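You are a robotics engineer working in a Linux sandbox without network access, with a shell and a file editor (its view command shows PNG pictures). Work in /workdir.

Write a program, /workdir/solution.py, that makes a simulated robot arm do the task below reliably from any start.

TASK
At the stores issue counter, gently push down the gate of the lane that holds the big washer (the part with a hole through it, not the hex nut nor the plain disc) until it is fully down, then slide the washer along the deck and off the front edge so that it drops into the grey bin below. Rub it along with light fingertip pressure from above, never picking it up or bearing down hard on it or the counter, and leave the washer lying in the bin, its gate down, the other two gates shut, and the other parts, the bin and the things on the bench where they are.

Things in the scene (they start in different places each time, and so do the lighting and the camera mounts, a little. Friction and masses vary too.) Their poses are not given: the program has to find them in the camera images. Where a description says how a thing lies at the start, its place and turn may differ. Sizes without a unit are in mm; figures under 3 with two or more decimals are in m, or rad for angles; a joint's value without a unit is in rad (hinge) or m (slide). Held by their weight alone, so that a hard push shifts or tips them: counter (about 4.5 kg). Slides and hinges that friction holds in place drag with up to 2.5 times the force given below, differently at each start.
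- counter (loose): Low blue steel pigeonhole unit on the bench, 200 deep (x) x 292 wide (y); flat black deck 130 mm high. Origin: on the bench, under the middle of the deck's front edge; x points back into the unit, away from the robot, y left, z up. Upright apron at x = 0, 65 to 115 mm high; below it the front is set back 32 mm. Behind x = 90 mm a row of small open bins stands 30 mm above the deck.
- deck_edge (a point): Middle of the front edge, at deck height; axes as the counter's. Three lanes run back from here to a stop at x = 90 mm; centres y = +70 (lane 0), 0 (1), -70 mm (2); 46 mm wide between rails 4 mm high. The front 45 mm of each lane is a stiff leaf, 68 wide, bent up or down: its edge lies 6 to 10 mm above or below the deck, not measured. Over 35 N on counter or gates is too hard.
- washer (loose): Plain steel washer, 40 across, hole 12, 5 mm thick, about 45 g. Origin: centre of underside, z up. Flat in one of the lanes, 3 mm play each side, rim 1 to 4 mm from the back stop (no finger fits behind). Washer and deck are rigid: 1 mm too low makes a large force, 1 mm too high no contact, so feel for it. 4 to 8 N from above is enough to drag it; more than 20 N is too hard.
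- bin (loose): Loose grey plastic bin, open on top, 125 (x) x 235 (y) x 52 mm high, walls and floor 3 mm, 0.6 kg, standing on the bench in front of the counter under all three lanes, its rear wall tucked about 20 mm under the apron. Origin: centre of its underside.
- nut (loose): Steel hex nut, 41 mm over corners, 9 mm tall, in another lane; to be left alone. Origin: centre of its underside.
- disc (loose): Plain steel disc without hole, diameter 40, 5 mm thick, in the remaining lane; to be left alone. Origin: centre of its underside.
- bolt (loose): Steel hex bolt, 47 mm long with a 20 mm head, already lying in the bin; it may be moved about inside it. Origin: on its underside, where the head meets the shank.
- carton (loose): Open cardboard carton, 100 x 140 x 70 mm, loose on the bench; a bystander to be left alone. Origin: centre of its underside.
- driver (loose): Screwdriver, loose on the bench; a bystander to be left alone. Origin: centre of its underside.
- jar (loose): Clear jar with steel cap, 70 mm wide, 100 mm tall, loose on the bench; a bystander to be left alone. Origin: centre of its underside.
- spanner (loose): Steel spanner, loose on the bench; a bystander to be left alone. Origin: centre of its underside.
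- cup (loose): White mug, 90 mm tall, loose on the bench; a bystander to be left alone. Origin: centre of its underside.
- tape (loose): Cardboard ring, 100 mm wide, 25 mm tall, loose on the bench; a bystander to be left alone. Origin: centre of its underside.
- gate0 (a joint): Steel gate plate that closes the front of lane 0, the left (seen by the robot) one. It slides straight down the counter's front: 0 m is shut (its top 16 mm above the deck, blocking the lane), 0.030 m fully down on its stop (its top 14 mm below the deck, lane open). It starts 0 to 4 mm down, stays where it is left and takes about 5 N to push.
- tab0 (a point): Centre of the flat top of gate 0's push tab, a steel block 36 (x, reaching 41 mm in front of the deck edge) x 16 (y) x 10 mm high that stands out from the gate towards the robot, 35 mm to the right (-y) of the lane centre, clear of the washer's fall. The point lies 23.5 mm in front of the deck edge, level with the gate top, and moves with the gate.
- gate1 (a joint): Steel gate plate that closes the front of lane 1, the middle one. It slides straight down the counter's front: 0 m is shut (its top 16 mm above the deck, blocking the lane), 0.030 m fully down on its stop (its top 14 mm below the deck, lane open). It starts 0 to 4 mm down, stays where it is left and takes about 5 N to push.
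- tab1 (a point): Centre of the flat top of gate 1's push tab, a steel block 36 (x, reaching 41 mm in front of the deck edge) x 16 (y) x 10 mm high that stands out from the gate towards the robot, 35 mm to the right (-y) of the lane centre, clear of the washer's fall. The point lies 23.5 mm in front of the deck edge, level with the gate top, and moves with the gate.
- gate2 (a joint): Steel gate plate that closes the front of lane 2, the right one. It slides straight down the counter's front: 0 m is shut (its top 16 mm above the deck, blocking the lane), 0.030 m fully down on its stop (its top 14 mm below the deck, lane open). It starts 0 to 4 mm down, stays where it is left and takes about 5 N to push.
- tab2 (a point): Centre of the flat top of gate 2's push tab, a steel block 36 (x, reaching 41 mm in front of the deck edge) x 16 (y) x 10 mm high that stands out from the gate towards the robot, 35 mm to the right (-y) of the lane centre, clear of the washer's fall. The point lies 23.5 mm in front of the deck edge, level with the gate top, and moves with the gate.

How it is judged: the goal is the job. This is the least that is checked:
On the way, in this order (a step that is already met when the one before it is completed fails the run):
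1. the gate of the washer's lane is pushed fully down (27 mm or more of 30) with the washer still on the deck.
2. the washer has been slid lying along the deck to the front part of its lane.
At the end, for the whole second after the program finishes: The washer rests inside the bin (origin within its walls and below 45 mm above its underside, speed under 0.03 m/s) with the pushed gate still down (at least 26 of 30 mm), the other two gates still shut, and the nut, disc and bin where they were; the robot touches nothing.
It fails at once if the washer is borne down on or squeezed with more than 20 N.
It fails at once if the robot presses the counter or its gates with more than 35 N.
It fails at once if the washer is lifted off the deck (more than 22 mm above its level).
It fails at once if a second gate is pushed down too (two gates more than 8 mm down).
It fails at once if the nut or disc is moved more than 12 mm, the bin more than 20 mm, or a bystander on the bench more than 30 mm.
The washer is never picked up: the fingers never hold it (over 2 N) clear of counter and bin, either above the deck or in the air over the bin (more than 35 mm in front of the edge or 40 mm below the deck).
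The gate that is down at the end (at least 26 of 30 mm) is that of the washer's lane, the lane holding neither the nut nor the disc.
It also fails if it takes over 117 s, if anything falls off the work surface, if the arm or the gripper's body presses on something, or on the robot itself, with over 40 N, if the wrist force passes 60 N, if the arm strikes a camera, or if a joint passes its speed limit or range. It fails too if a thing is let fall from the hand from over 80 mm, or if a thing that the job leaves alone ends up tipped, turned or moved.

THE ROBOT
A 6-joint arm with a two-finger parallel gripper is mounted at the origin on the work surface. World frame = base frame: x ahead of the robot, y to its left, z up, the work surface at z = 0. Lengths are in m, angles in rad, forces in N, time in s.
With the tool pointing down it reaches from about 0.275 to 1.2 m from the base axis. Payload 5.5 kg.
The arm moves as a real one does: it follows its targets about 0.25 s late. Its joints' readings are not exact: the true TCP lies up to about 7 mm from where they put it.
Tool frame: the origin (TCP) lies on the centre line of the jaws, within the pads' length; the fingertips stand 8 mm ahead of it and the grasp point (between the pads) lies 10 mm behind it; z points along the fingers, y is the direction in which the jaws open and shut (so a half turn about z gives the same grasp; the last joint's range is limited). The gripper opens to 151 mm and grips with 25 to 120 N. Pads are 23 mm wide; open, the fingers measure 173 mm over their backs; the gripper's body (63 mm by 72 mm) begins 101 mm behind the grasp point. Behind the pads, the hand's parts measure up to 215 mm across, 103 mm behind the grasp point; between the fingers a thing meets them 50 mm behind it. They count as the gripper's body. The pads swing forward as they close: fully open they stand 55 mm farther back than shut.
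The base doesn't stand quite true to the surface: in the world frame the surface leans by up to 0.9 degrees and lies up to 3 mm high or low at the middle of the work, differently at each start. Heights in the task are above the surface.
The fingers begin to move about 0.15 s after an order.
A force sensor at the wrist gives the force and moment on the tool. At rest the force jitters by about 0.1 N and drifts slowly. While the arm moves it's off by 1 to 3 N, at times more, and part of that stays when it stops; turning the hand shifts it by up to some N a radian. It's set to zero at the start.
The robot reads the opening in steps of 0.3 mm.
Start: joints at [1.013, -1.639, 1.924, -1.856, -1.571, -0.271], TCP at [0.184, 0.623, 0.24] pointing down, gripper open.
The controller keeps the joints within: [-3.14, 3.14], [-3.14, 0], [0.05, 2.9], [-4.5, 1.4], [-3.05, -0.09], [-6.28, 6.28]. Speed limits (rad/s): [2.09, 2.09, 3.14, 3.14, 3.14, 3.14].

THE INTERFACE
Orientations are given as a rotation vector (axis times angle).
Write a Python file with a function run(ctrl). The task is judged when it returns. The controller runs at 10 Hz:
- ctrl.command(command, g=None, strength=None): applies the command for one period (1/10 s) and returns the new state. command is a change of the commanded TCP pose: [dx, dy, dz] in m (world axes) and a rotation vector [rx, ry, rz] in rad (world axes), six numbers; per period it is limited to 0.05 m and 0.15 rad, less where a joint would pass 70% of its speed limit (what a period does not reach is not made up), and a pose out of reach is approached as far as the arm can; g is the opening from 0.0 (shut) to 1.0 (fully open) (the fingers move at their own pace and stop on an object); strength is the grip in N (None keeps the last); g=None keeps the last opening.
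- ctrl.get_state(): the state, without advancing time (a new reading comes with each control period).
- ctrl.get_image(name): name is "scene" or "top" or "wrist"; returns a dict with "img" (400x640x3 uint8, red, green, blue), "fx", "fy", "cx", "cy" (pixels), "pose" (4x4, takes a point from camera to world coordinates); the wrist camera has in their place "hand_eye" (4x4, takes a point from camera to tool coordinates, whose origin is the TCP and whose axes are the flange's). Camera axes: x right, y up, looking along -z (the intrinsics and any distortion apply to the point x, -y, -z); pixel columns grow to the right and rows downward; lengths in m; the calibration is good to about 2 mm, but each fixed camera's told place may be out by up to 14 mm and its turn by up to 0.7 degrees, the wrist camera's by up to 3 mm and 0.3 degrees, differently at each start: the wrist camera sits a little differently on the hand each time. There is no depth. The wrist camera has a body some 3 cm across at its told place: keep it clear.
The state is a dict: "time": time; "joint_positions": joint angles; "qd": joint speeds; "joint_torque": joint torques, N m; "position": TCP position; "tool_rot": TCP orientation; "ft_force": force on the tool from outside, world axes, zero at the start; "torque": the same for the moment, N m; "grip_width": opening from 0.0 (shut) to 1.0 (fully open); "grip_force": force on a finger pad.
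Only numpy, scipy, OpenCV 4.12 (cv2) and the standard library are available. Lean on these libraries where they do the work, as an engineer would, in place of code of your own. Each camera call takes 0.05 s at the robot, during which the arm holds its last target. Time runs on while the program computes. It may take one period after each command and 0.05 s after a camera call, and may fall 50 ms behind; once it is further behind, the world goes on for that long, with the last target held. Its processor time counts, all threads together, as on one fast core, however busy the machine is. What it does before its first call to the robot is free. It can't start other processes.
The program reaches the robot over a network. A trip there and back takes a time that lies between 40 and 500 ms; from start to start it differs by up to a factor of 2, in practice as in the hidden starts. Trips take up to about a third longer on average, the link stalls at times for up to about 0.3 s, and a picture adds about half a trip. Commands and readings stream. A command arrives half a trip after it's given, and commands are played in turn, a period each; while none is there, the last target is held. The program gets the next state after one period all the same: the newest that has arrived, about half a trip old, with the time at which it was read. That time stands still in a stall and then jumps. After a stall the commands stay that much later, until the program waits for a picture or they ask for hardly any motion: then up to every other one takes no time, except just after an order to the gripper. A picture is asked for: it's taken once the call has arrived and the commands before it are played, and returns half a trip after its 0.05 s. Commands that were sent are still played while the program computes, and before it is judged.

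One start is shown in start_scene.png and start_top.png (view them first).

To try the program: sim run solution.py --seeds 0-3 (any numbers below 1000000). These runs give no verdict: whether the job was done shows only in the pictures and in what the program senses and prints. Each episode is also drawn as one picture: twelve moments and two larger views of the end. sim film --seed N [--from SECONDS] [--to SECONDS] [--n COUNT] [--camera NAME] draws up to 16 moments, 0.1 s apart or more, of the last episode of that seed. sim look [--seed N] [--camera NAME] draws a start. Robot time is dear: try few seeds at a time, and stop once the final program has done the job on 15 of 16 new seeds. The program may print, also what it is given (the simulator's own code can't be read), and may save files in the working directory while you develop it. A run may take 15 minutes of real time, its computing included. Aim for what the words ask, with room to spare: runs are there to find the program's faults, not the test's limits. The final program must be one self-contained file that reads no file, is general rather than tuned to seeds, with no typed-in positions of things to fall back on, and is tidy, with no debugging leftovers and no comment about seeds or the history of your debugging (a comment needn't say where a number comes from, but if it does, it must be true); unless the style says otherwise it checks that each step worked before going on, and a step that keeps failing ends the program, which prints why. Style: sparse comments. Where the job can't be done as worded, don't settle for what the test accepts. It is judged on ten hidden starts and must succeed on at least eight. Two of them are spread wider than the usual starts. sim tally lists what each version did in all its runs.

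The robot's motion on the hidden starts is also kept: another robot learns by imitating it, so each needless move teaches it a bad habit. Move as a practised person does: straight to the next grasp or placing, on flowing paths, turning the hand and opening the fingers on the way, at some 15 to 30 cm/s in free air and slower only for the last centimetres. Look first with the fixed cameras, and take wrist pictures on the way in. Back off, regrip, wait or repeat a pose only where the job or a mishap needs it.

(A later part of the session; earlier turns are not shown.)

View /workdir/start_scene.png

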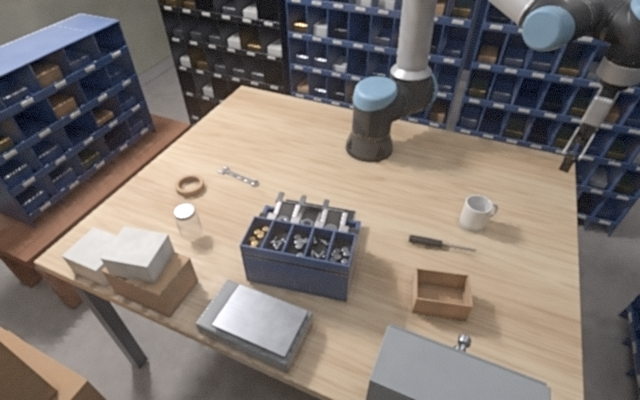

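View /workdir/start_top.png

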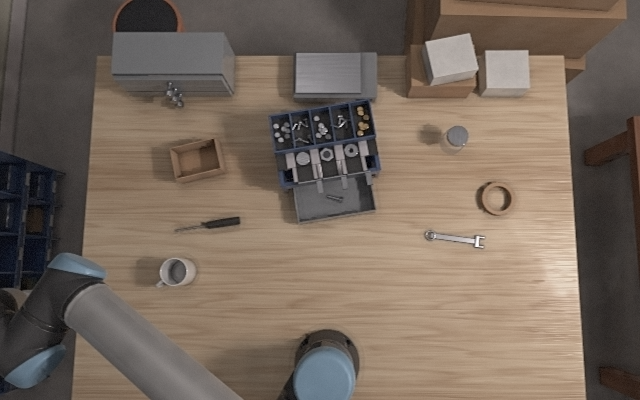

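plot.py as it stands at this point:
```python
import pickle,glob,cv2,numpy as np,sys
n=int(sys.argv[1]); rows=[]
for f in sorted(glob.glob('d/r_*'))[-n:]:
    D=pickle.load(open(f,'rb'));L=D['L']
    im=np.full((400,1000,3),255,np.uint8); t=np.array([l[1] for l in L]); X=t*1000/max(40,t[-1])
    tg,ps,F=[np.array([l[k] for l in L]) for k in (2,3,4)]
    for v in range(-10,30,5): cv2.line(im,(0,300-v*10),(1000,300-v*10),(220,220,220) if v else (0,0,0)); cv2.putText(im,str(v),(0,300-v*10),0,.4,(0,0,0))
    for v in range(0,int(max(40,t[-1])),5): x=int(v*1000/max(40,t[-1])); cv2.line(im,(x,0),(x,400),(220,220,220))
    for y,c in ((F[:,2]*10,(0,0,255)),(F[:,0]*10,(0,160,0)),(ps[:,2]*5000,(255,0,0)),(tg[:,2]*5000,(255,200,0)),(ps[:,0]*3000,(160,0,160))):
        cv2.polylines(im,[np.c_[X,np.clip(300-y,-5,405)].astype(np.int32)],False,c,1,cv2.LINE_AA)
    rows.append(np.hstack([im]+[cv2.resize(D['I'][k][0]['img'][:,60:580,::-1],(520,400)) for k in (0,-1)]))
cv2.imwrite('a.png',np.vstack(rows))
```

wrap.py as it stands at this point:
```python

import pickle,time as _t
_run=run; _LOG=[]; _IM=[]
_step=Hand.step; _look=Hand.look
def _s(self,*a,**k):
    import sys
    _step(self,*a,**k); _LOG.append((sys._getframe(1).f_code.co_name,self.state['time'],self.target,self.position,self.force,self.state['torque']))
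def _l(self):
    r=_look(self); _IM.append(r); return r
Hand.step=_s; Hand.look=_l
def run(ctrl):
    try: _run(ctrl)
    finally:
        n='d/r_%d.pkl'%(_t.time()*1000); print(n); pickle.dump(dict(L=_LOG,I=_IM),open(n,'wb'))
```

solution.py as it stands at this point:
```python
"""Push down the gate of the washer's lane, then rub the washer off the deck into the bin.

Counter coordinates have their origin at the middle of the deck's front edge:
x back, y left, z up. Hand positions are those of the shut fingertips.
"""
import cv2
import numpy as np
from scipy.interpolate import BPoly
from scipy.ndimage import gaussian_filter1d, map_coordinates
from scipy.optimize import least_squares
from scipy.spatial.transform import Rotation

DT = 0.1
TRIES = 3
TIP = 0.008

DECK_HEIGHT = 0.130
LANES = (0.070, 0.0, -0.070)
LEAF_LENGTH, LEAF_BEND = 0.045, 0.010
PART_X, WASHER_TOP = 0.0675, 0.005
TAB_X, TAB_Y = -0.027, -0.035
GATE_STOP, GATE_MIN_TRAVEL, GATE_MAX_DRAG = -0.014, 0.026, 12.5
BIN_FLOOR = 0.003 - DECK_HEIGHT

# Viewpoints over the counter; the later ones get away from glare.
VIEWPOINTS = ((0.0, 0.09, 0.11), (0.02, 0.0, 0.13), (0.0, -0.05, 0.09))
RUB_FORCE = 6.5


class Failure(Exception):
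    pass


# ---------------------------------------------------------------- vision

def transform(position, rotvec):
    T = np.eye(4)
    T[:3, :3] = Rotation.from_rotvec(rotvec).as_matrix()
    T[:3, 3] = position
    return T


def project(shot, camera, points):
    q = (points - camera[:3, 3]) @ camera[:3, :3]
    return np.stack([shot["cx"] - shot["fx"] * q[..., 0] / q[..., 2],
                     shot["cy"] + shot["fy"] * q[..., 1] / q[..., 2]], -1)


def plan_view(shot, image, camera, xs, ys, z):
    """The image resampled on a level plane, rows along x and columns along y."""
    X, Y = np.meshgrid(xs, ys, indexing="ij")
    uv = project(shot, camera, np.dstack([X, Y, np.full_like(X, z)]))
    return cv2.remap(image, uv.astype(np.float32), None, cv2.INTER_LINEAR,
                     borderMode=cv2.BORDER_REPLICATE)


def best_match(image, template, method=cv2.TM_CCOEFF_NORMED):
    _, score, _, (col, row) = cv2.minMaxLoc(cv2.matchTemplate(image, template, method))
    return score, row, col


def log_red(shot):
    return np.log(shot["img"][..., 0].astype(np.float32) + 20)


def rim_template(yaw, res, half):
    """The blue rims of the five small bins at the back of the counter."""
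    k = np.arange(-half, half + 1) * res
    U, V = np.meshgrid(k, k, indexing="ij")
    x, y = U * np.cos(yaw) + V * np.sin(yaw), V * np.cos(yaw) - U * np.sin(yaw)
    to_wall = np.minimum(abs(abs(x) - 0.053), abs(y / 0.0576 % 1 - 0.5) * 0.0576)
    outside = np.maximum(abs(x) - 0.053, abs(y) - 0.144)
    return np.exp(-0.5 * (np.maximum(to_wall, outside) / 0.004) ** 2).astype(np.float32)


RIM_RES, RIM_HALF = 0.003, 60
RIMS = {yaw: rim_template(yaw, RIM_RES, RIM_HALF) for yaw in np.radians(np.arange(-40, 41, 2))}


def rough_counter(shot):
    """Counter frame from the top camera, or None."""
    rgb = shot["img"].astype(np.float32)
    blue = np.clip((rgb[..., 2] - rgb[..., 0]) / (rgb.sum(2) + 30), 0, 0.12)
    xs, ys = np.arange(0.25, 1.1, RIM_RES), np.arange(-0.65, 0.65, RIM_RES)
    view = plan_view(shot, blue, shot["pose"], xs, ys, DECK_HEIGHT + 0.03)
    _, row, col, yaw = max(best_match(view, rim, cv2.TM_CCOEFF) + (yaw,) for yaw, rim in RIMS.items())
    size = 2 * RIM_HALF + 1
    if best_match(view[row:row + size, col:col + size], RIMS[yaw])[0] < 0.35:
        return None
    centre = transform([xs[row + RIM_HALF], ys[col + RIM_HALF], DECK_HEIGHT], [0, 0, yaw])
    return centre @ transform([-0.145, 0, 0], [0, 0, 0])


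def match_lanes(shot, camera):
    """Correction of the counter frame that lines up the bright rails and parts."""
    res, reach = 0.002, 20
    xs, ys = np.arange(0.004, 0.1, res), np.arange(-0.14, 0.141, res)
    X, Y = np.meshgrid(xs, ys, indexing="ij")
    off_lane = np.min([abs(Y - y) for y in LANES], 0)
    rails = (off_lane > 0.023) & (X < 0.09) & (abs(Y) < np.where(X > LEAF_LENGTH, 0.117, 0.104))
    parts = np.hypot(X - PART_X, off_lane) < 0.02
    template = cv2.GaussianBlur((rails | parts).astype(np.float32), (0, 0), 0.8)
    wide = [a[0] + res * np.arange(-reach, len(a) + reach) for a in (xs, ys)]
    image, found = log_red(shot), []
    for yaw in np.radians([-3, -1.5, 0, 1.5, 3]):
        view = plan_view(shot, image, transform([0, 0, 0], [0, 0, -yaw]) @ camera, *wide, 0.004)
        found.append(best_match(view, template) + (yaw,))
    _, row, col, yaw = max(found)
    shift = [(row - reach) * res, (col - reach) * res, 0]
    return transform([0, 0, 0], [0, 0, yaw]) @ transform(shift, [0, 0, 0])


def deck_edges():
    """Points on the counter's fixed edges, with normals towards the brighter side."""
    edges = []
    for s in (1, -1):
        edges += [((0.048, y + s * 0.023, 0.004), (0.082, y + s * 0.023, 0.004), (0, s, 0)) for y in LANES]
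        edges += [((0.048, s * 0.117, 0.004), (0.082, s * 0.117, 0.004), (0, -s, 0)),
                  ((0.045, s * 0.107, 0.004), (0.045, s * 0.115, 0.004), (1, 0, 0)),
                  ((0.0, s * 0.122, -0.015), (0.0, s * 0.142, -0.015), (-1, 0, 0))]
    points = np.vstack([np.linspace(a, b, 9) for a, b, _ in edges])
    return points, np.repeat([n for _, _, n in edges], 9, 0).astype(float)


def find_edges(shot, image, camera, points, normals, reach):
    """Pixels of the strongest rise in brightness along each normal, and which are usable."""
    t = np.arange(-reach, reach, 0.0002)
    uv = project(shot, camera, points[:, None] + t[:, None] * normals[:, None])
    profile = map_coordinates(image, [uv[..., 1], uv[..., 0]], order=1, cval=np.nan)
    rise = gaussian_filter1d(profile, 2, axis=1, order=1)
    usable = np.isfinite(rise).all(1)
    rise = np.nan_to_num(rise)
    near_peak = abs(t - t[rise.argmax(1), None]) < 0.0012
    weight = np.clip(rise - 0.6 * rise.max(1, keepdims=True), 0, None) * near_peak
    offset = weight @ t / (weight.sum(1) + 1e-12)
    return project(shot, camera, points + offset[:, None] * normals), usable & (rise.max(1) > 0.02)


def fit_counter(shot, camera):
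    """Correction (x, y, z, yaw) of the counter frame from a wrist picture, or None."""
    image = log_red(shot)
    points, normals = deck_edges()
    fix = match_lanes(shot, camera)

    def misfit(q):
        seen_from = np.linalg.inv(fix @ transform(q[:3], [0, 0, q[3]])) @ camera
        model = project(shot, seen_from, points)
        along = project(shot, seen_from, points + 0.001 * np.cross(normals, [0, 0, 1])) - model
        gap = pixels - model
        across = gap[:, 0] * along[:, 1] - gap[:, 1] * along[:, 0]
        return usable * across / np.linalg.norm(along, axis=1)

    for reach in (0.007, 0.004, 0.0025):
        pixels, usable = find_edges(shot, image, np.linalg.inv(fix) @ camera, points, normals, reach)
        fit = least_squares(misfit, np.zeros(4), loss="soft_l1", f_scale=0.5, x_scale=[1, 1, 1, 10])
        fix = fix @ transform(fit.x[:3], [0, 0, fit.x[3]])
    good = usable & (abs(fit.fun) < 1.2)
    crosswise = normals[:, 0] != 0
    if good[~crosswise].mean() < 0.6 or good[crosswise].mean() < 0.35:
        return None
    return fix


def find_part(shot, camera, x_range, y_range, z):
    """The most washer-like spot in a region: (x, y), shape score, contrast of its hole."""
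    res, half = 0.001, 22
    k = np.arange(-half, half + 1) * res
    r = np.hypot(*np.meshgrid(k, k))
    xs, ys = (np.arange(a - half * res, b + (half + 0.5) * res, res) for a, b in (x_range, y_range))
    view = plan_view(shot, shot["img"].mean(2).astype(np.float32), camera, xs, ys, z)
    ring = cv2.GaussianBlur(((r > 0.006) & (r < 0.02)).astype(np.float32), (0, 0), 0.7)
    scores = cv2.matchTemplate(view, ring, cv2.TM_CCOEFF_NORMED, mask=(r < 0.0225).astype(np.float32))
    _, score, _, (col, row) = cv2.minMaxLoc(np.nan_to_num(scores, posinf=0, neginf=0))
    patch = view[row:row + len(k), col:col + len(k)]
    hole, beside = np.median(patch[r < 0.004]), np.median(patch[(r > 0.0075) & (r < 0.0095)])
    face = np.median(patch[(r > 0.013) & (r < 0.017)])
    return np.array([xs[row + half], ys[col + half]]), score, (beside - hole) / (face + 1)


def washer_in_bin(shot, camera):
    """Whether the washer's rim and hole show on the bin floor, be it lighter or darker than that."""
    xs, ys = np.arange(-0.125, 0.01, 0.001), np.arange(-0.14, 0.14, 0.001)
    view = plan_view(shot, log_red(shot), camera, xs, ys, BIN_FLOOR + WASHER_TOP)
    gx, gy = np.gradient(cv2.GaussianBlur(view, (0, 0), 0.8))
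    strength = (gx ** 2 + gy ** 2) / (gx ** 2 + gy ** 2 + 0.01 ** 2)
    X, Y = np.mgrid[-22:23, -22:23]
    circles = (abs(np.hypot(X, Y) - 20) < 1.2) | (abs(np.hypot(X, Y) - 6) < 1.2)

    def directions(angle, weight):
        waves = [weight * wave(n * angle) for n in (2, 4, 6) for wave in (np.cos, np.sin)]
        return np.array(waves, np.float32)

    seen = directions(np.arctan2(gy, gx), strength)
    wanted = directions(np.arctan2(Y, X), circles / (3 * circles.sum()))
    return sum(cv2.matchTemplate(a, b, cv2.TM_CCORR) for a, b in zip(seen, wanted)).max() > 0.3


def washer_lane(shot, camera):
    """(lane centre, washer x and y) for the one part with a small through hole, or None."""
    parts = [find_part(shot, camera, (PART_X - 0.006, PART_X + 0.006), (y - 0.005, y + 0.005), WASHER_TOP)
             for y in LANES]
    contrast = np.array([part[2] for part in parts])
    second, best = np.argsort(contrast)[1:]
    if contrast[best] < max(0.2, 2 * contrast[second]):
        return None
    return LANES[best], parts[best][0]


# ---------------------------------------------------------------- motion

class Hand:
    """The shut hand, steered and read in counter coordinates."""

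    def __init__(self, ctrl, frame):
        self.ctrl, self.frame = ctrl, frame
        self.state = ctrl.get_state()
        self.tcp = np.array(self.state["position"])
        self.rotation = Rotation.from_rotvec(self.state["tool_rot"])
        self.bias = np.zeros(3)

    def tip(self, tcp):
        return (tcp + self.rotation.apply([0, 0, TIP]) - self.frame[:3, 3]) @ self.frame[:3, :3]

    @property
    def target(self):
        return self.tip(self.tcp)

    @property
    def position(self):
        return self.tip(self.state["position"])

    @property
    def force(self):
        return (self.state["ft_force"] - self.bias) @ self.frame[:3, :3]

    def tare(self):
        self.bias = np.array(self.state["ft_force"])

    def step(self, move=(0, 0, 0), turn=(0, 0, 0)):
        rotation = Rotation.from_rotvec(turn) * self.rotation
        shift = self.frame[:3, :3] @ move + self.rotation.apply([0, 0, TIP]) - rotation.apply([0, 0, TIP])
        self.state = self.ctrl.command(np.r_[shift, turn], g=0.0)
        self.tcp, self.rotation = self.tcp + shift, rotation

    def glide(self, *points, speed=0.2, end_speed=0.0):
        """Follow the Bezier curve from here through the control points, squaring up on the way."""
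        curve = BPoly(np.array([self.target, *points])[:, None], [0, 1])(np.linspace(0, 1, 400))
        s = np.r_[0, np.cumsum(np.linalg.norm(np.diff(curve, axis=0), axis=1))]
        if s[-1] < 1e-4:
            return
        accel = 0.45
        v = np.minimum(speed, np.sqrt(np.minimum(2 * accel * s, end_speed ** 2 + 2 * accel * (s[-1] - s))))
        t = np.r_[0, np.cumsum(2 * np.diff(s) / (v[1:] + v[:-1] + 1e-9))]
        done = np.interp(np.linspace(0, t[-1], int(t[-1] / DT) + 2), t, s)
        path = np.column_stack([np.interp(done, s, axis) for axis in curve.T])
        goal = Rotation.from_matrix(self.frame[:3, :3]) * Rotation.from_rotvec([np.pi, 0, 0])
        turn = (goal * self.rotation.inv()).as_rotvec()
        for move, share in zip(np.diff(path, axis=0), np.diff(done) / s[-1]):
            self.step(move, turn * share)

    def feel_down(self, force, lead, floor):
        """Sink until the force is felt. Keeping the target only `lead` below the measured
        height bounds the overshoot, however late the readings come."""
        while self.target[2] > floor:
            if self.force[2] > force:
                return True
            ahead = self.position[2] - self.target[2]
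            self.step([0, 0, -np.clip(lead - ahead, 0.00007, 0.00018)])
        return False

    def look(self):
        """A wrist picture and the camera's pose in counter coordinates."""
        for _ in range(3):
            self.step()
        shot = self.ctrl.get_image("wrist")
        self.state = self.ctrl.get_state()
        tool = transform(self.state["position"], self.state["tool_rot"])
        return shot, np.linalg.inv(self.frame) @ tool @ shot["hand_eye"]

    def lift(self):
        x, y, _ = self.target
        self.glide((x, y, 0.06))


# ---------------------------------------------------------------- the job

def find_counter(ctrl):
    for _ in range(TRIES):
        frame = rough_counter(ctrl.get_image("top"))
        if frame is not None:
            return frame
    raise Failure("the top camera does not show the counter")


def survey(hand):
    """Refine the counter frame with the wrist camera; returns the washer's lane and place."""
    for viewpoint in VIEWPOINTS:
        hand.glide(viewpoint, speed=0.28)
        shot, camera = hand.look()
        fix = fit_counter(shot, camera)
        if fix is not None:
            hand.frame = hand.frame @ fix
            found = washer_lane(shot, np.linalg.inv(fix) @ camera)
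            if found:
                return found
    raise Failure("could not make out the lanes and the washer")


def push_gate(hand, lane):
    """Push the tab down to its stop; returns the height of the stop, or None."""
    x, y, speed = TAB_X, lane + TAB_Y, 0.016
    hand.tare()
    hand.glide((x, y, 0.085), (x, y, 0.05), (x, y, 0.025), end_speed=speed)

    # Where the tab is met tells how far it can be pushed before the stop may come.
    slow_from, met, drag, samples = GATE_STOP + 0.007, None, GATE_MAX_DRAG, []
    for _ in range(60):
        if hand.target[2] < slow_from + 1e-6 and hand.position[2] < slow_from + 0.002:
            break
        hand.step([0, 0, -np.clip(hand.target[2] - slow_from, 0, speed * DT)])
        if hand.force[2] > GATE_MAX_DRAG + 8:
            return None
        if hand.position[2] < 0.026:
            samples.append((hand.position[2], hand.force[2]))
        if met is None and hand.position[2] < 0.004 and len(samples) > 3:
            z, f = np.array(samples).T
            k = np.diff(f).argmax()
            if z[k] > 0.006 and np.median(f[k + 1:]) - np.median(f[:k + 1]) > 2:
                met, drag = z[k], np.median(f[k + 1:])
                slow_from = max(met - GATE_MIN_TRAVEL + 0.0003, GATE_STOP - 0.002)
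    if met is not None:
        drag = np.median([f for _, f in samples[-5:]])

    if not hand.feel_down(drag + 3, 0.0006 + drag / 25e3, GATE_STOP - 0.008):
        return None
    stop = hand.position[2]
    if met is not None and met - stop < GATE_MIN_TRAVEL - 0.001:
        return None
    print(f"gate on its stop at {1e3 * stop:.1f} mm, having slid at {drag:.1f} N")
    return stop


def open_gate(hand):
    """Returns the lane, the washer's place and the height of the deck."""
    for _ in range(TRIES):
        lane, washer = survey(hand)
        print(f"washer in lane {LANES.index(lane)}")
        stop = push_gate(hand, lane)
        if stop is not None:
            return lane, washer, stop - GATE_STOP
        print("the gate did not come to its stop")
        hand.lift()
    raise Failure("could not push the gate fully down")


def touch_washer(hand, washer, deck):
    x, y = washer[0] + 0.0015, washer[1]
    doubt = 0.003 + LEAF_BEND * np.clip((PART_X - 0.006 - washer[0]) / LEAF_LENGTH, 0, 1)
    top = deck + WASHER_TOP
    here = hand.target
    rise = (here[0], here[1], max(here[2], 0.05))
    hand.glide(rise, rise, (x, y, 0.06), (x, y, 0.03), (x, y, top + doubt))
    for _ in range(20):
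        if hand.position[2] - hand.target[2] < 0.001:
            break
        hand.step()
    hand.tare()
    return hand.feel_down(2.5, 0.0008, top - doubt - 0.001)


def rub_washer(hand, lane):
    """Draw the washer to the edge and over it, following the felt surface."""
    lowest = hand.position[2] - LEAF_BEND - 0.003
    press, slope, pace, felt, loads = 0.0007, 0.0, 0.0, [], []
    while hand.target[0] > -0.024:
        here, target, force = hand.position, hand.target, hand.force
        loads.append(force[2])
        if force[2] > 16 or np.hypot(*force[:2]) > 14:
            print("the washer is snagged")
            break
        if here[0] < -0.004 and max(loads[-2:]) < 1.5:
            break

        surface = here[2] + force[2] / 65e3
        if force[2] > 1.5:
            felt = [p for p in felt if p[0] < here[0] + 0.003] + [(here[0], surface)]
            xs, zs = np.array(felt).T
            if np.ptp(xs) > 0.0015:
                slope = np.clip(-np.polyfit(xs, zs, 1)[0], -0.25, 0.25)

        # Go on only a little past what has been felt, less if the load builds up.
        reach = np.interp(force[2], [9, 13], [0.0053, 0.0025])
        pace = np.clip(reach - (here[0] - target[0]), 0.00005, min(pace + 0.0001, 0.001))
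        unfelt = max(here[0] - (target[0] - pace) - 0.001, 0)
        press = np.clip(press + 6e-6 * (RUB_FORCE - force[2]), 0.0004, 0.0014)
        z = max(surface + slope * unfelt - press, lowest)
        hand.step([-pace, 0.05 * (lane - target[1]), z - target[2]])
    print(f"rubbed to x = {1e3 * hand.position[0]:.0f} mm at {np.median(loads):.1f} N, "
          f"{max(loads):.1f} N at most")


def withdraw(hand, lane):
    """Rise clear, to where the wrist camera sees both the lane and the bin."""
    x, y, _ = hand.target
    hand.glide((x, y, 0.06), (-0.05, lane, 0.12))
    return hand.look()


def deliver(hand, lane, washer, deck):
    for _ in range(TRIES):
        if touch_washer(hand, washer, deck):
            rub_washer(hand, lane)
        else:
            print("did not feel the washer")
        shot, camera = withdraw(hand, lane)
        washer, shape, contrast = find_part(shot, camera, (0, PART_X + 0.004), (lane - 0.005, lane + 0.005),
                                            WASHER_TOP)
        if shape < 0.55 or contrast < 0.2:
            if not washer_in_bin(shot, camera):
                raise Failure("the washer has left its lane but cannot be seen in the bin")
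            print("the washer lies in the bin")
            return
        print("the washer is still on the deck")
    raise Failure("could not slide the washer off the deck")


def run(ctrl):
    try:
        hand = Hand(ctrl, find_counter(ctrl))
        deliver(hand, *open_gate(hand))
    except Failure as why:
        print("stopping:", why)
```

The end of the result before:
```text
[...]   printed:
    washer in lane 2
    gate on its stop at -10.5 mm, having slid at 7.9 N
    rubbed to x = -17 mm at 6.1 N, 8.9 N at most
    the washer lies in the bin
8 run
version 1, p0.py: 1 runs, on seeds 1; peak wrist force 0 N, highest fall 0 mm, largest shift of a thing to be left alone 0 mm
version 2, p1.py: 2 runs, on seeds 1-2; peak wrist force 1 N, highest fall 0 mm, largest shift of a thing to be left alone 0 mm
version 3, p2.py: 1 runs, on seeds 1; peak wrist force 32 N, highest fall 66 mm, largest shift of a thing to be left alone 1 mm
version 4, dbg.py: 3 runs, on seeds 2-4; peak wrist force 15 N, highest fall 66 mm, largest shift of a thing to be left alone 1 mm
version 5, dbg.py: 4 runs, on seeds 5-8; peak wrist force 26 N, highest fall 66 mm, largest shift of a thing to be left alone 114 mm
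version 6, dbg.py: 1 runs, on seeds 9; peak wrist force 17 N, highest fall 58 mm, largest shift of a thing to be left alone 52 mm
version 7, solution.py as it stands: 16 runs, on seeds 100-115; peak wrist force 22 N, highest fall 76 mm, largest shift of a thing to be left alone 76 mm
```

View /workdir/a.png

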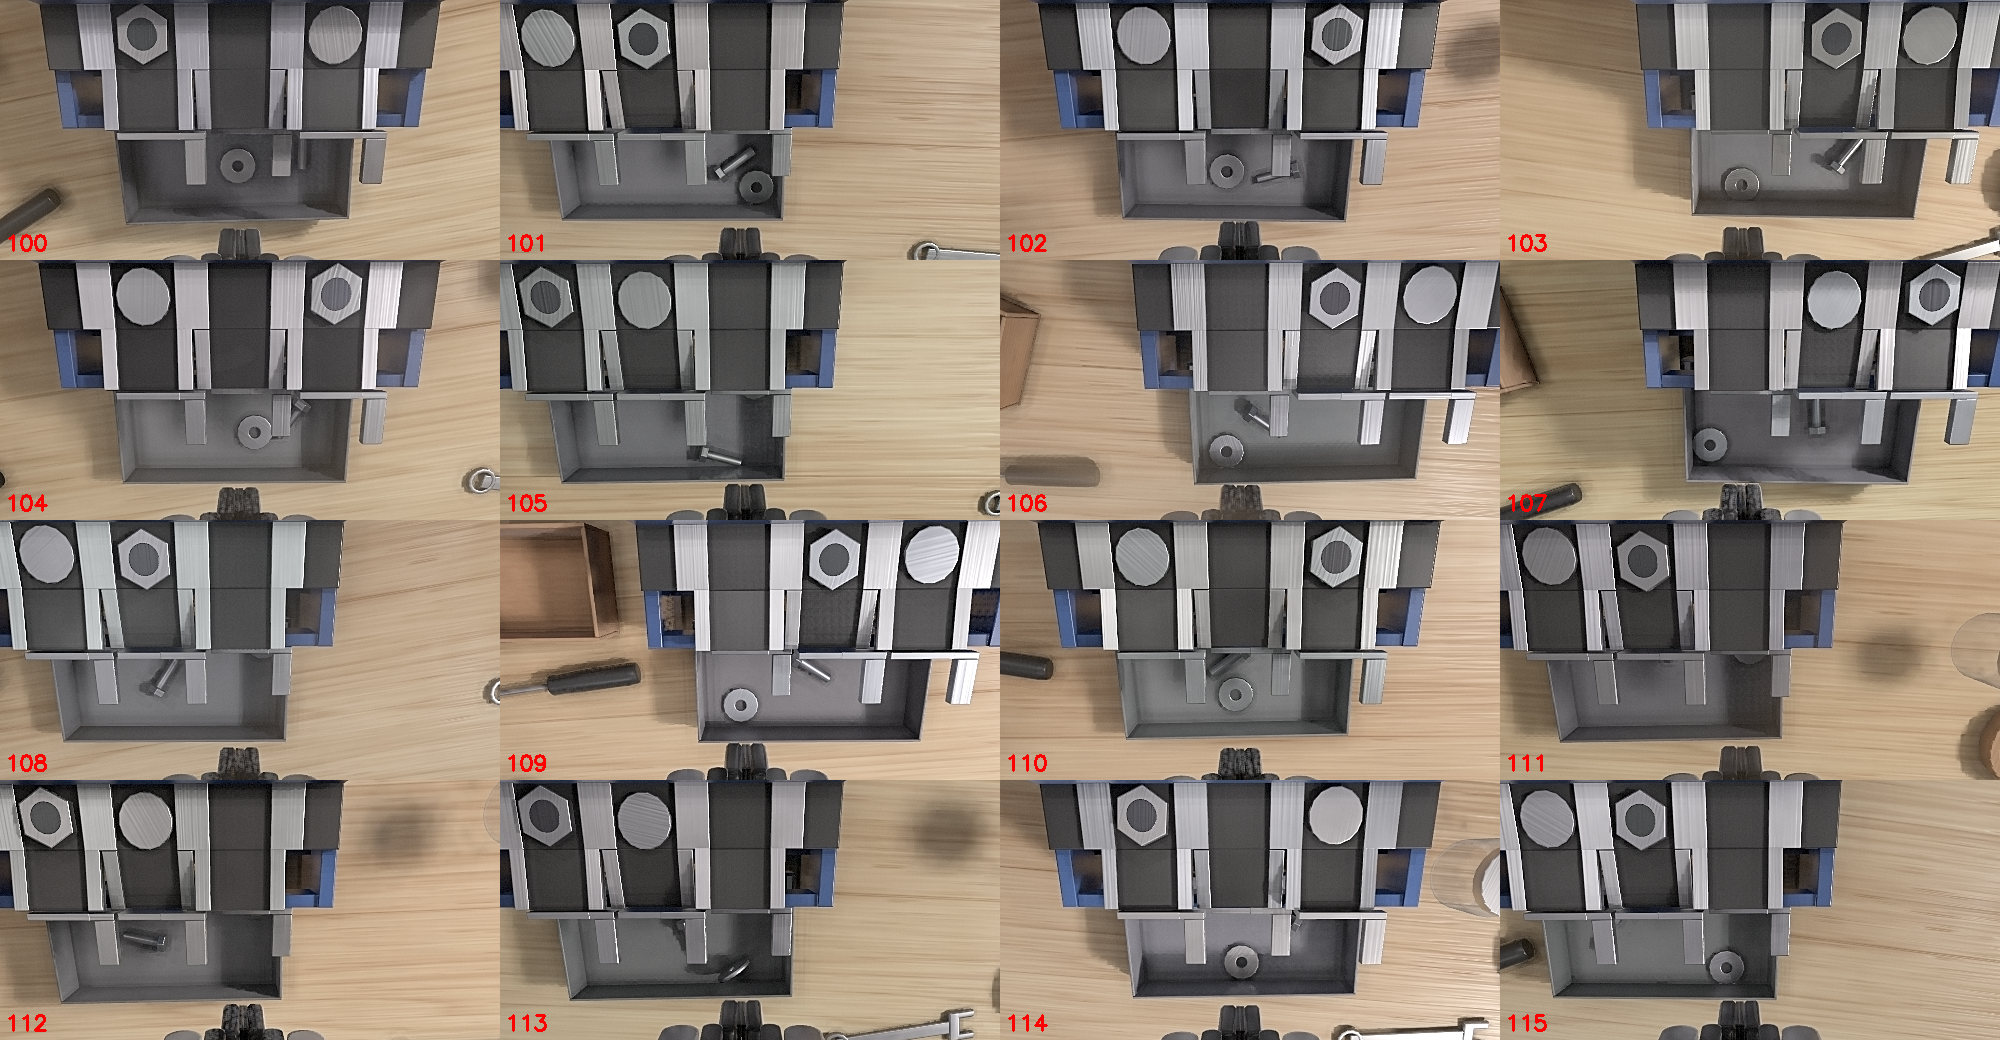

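```bash
cd /workdir; sim film --seed 113 --from 29.8 --to 33.7 --n 16 --camera wrist; sim film --seed 112 --from 27 --to 28.5 --n 16 --camera wrist; python3 - <<'E'
import cv2,glob,numpy as np
o=[]
for s in range(100,116):
    i=cv2.imread(glob.glob(f'pics/film_*_{s}.png')[0]); o.append(np.hstack([i[:225,:300],cv2.absdiff(i[:225,:300],i[450:675,900:1200])*2]))
cv2.imwrite('b.png',np.vstack([np.hstack(o[k:k+3]) if k<15 else np.hstack([o[15]]*3) for k in range(0,16,3)]))
E
ls -t pics | head -3
```

View /workdir/b.png

```text
picture: /workdir/pics/part_1_113.png
picture: /workdir/pics/part_2_112.png
part_2_112.png
part_1_113.png
film_28_115.png
```

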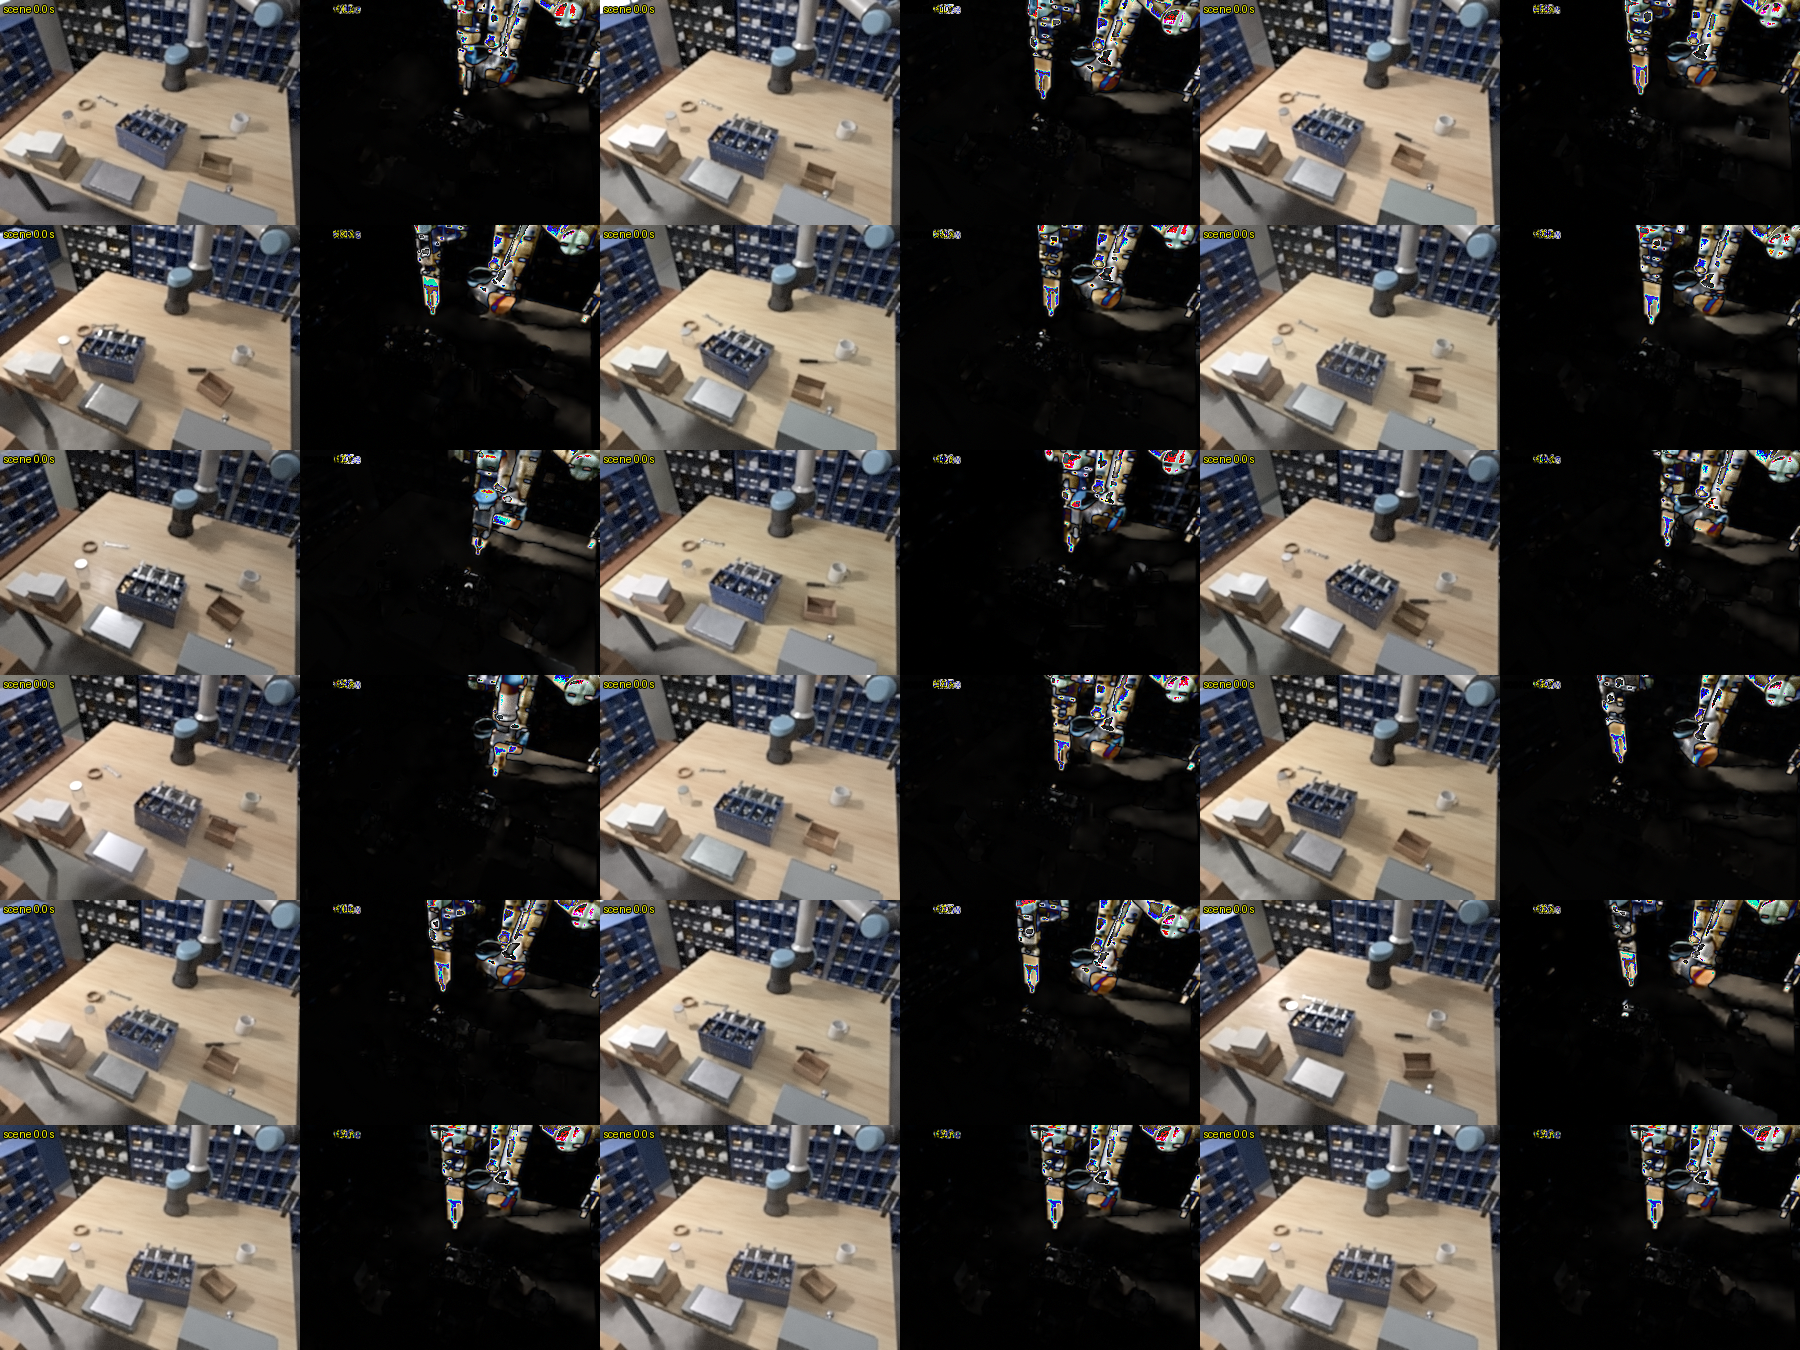

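View /workdir/pics/part_1_113.png

View /workdir/pics/part_2_112.png

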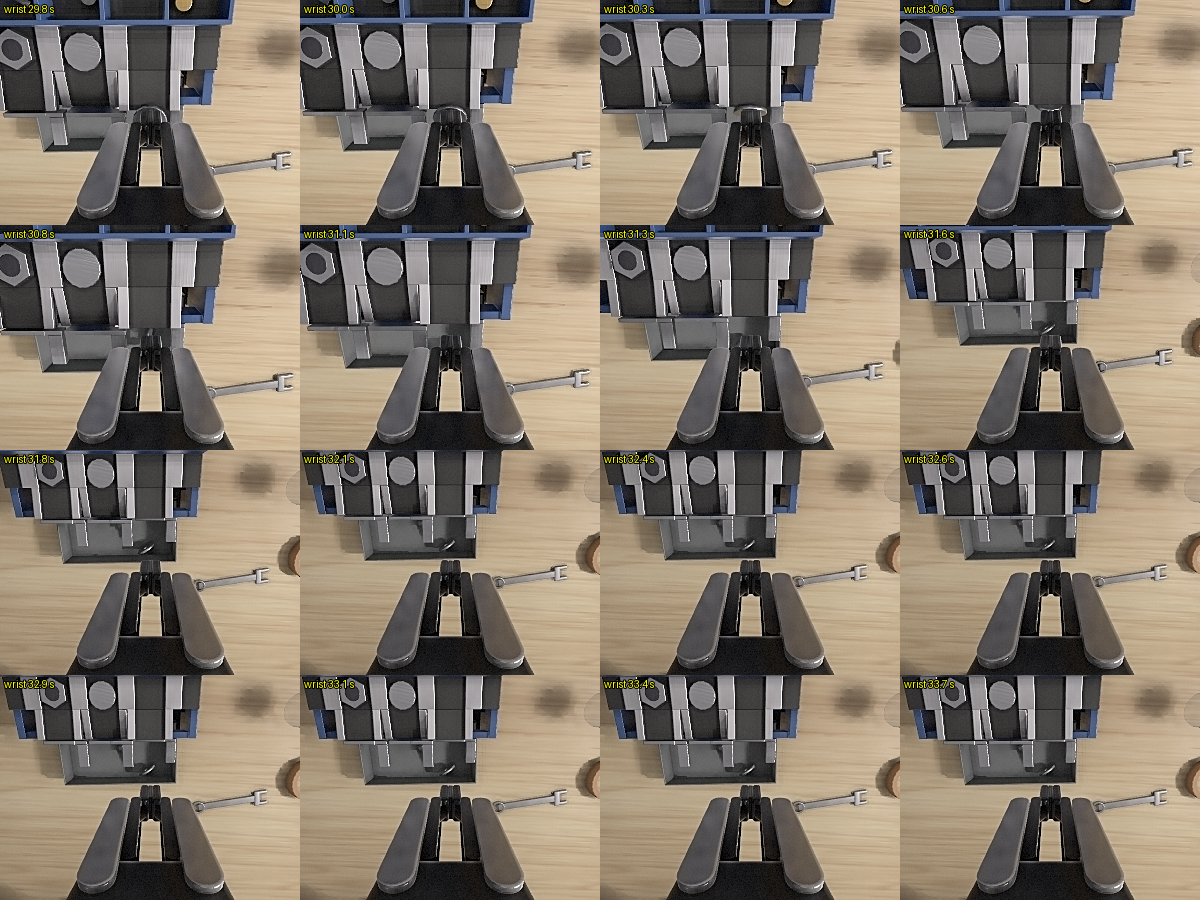

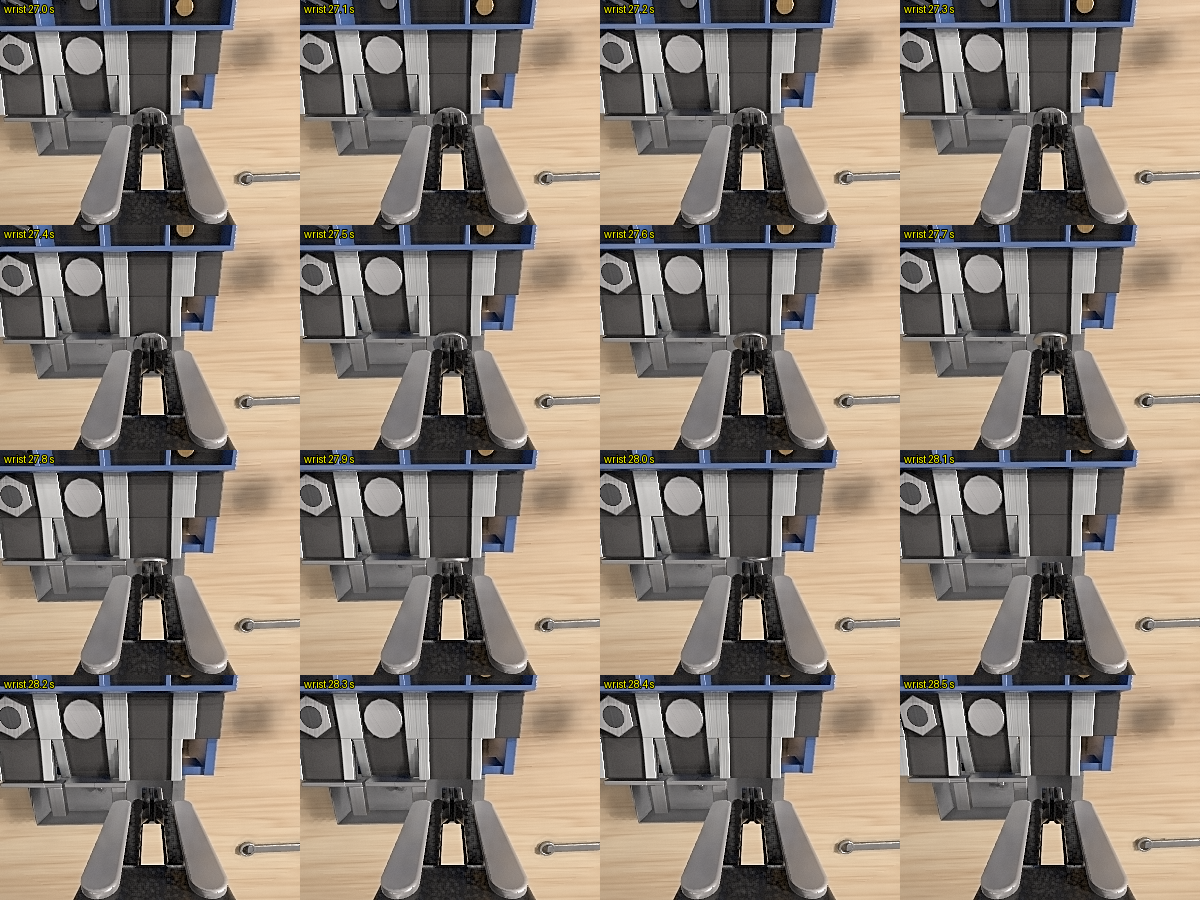

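```bash
cd /workdir; cp solution.py v7.py; python3 - <<'E'
s=open('solution.py').read()
def R(a,b):
    global s
    assert a in s,a
    s=s.replace(a,b)
R("while hand.target[0] > -0.024:","while hand.target[0] > LET_GO_X:")
R("""        if here[0] < -0.004 and max(loads[-2:]) < 1.5:
            break
""","")
R("RUB_FORCE = 6.5\n","RUB_FORCE = 6.5\nLET_GO_X = -0.008\n")
R('"""Draw the washer to the edge and over it, following the felt surface."""','"""Draw the washer along the felt surface until its centre overhangs the edge."""')
R("""    print(f"rubbed to x = {1e3 * hand.position[0]:.0f} mm at {np.median(loads):.1f} N, "
          f"{max(loads):.1f} N at most")""","""    print(f"rubbed at {np.median(loads):.1f} N, {max(loads):.1f} N at most")""")
a=s.index("def withdraw");b=s.index("def run(")
s=s[:a]+'''def watch_bin(hand, lane):
    """Rise clear and back; whether the washer shows in the bin once all is still there."""
    x, y, _ = hand.target
    hand.glide((x, y, 0.04), (x, y, 0.08), (-0.11, lane, 0.11))
    view = bin_view(*hand.look())
    for _ in range(15):
        before, view = view, bin_view(*hand.look(settle=1))
        if abs(cv2.GaussianBlur(view - before, (0, 0), 2)).max() < 0.1:
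            break
    print(abs(cv2.GaussianBlur(view - before, (0, 0), 2)).max(), _)
    return shows_washer(view)


def washer_on_deck(hand, lane):
    hand.glide((-0.04, lane, 0.11))
    place, shape, contrast = find_part(*hand.look(), (0, PART_X + 0.004), (lane - 0.005, lane + 0.005))
    return place if shape > 0.55 and contrast > 0.2 else None


def deliver(hand, lane, washer, deck):
    for _ in range(TRIES):
        if touch_washer(hand, washer, deck):
            rub_washer(hand, lane)
        else:
            print("did not feel the washer")
        if watch_bin(hand, lane):
            print("the washer lies in the bin")
            return
        washer = washer_on_deck(hand, lane)
        if washer is None:
            raise Failure("the washer has left its lane but is not seen lying flat in the bin")
        print("the washer is still on the deck")
    raise Failure("could not slide the washer off the deck")


'''+s[b:]
R("def find_part(shot, camera, x_range, y_range, z):","def find_part(shot, camera, x_range, y_range):")
R("washer-like spot in a region","washer-like spot in a region of the deck")
R("astype(np.float32), camera, xs, ys, z)","astype(np.float32), camera, xs, ys, WASHER_TOP)")
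R("(y - 0.005, y + 0.005), WASHER_TOP)","(y - 0.005, y + 0.005))")
R('''def washer_in_bin(shot, camera):
    """Whether the washer's rim and hole show on the bin floor, be it lighter or darker than that."""
    xs, ys = np.arange(-0.125, 0.01, 0.001), np.arange(-0.14, 0.14, 0.001)
    view = plan_view(shot, log_red(shot), camera, xs, ys, BIN_FLOOR + WASHER_TOP)
''','''def bin_view(shot, camera):
    """The bin's floor at one pixel per millimetre."""
    xs, ys = np.arange(-0.12, 0.022, 0.001), np.arange(-0.13, 0.13, 0.001)
    return plan_view(shot, log_red(shot), camera, xs, ys, BIN_FLOOR + WASHER_TOP)


def shows_washer(view):
    """Whether the washer's rim and hole show, be it lighter or darker than the floor."""
''')
R("    return sum(cv2.matchTemplate(a, b, cv2.TM_CCORR) for a, b in zip(seen, wanted)).max() > 0.3","    print(sum(cv2.matchTemplate(a, b, cv2.TM_CCORR) for a, b in zip(seen, wanted)).max())\n    return sum(cv2.matchTemplate(a, b, cv2.TM_CCORR) for a, b in zip(seen, wanted)).max() > 0.3")
R("def look(self):","def look(self, settle=3):")
R("for _ in range(3):\n            self.step()","for _ in range(settle):\n            self.step()")
open('solution.py','w').write(s)
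E
sed -i 's/def _l(self):/def _l(self,**k):/; s/_look(self);/_look(self,**k);/' wrap.py
cat solution.py wrap.py > dbg.py; sim run dbg.py --seeds 112-114; python3 plot.py 3; sim tally | tail -2
```

View /workdir/a.png

```text
seed 112: ran (31.13 s)
  peaks (forces smoothed over 0.04 s; joint_speed as a share of its limit): {'wrist_N': 16.11, 'joint_speed': 0.26}
  printed:
    washer in lane 2
    gate on its stop at -15.8 mm, having slid at 9.4 N
    rubbed at 6.0 N, 7.9 N at most
    0.06475025 2
    0.5675538
    the washer lies in the bin
    d/r_1799217839425.pkl
seed 113: ran (33.29 s)
  peaks (forces smoothed over 0.04 s; joint_speed as a share of its limit): {'wrist_N': 14.5, 'joint_speed': 0.28}
  printed:
    washer in lane 2
    gate on its stop at -15.1 mm, having slid at 5.9 N
    rubbed at 6.0 N, 8.2 N at most
    0.08951427 1
    0.63442695
    the washer lies in the bin
    d/r_1799217850639.pkl
seed 114: ran (33.71 s)
  peaks (forces smoothed over 0.04 s; joint_speed as a share of its limit): {'wrist_N': 16.32, 'joint_speed': 0.32}
  printed:
    washer in lane 1
    gate on its stop at -13.9 mm, having slid at 9.4 N
    rubbed at 6.4 N, 9.3 N at most
    0.06307285 2
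    0.5964871
    the washer lies in the bin
    d/r_1799217844687.pkl
seed 112 drawn, picture: /workdir/pics/film_31_112.png
seed 113 drawn, picture: /workdir/pics/film_31_113.png
seed 114 drawn, picture: /workdir/pics/film_31_114.png
3 run
version 8, dbg.py: 3 runs, on seeds 112-114; peak wrist force 16 N, highest fall 72 mm, largest shift of a thing to be left alone 82 mm
The program as it stands hasn't run.
```

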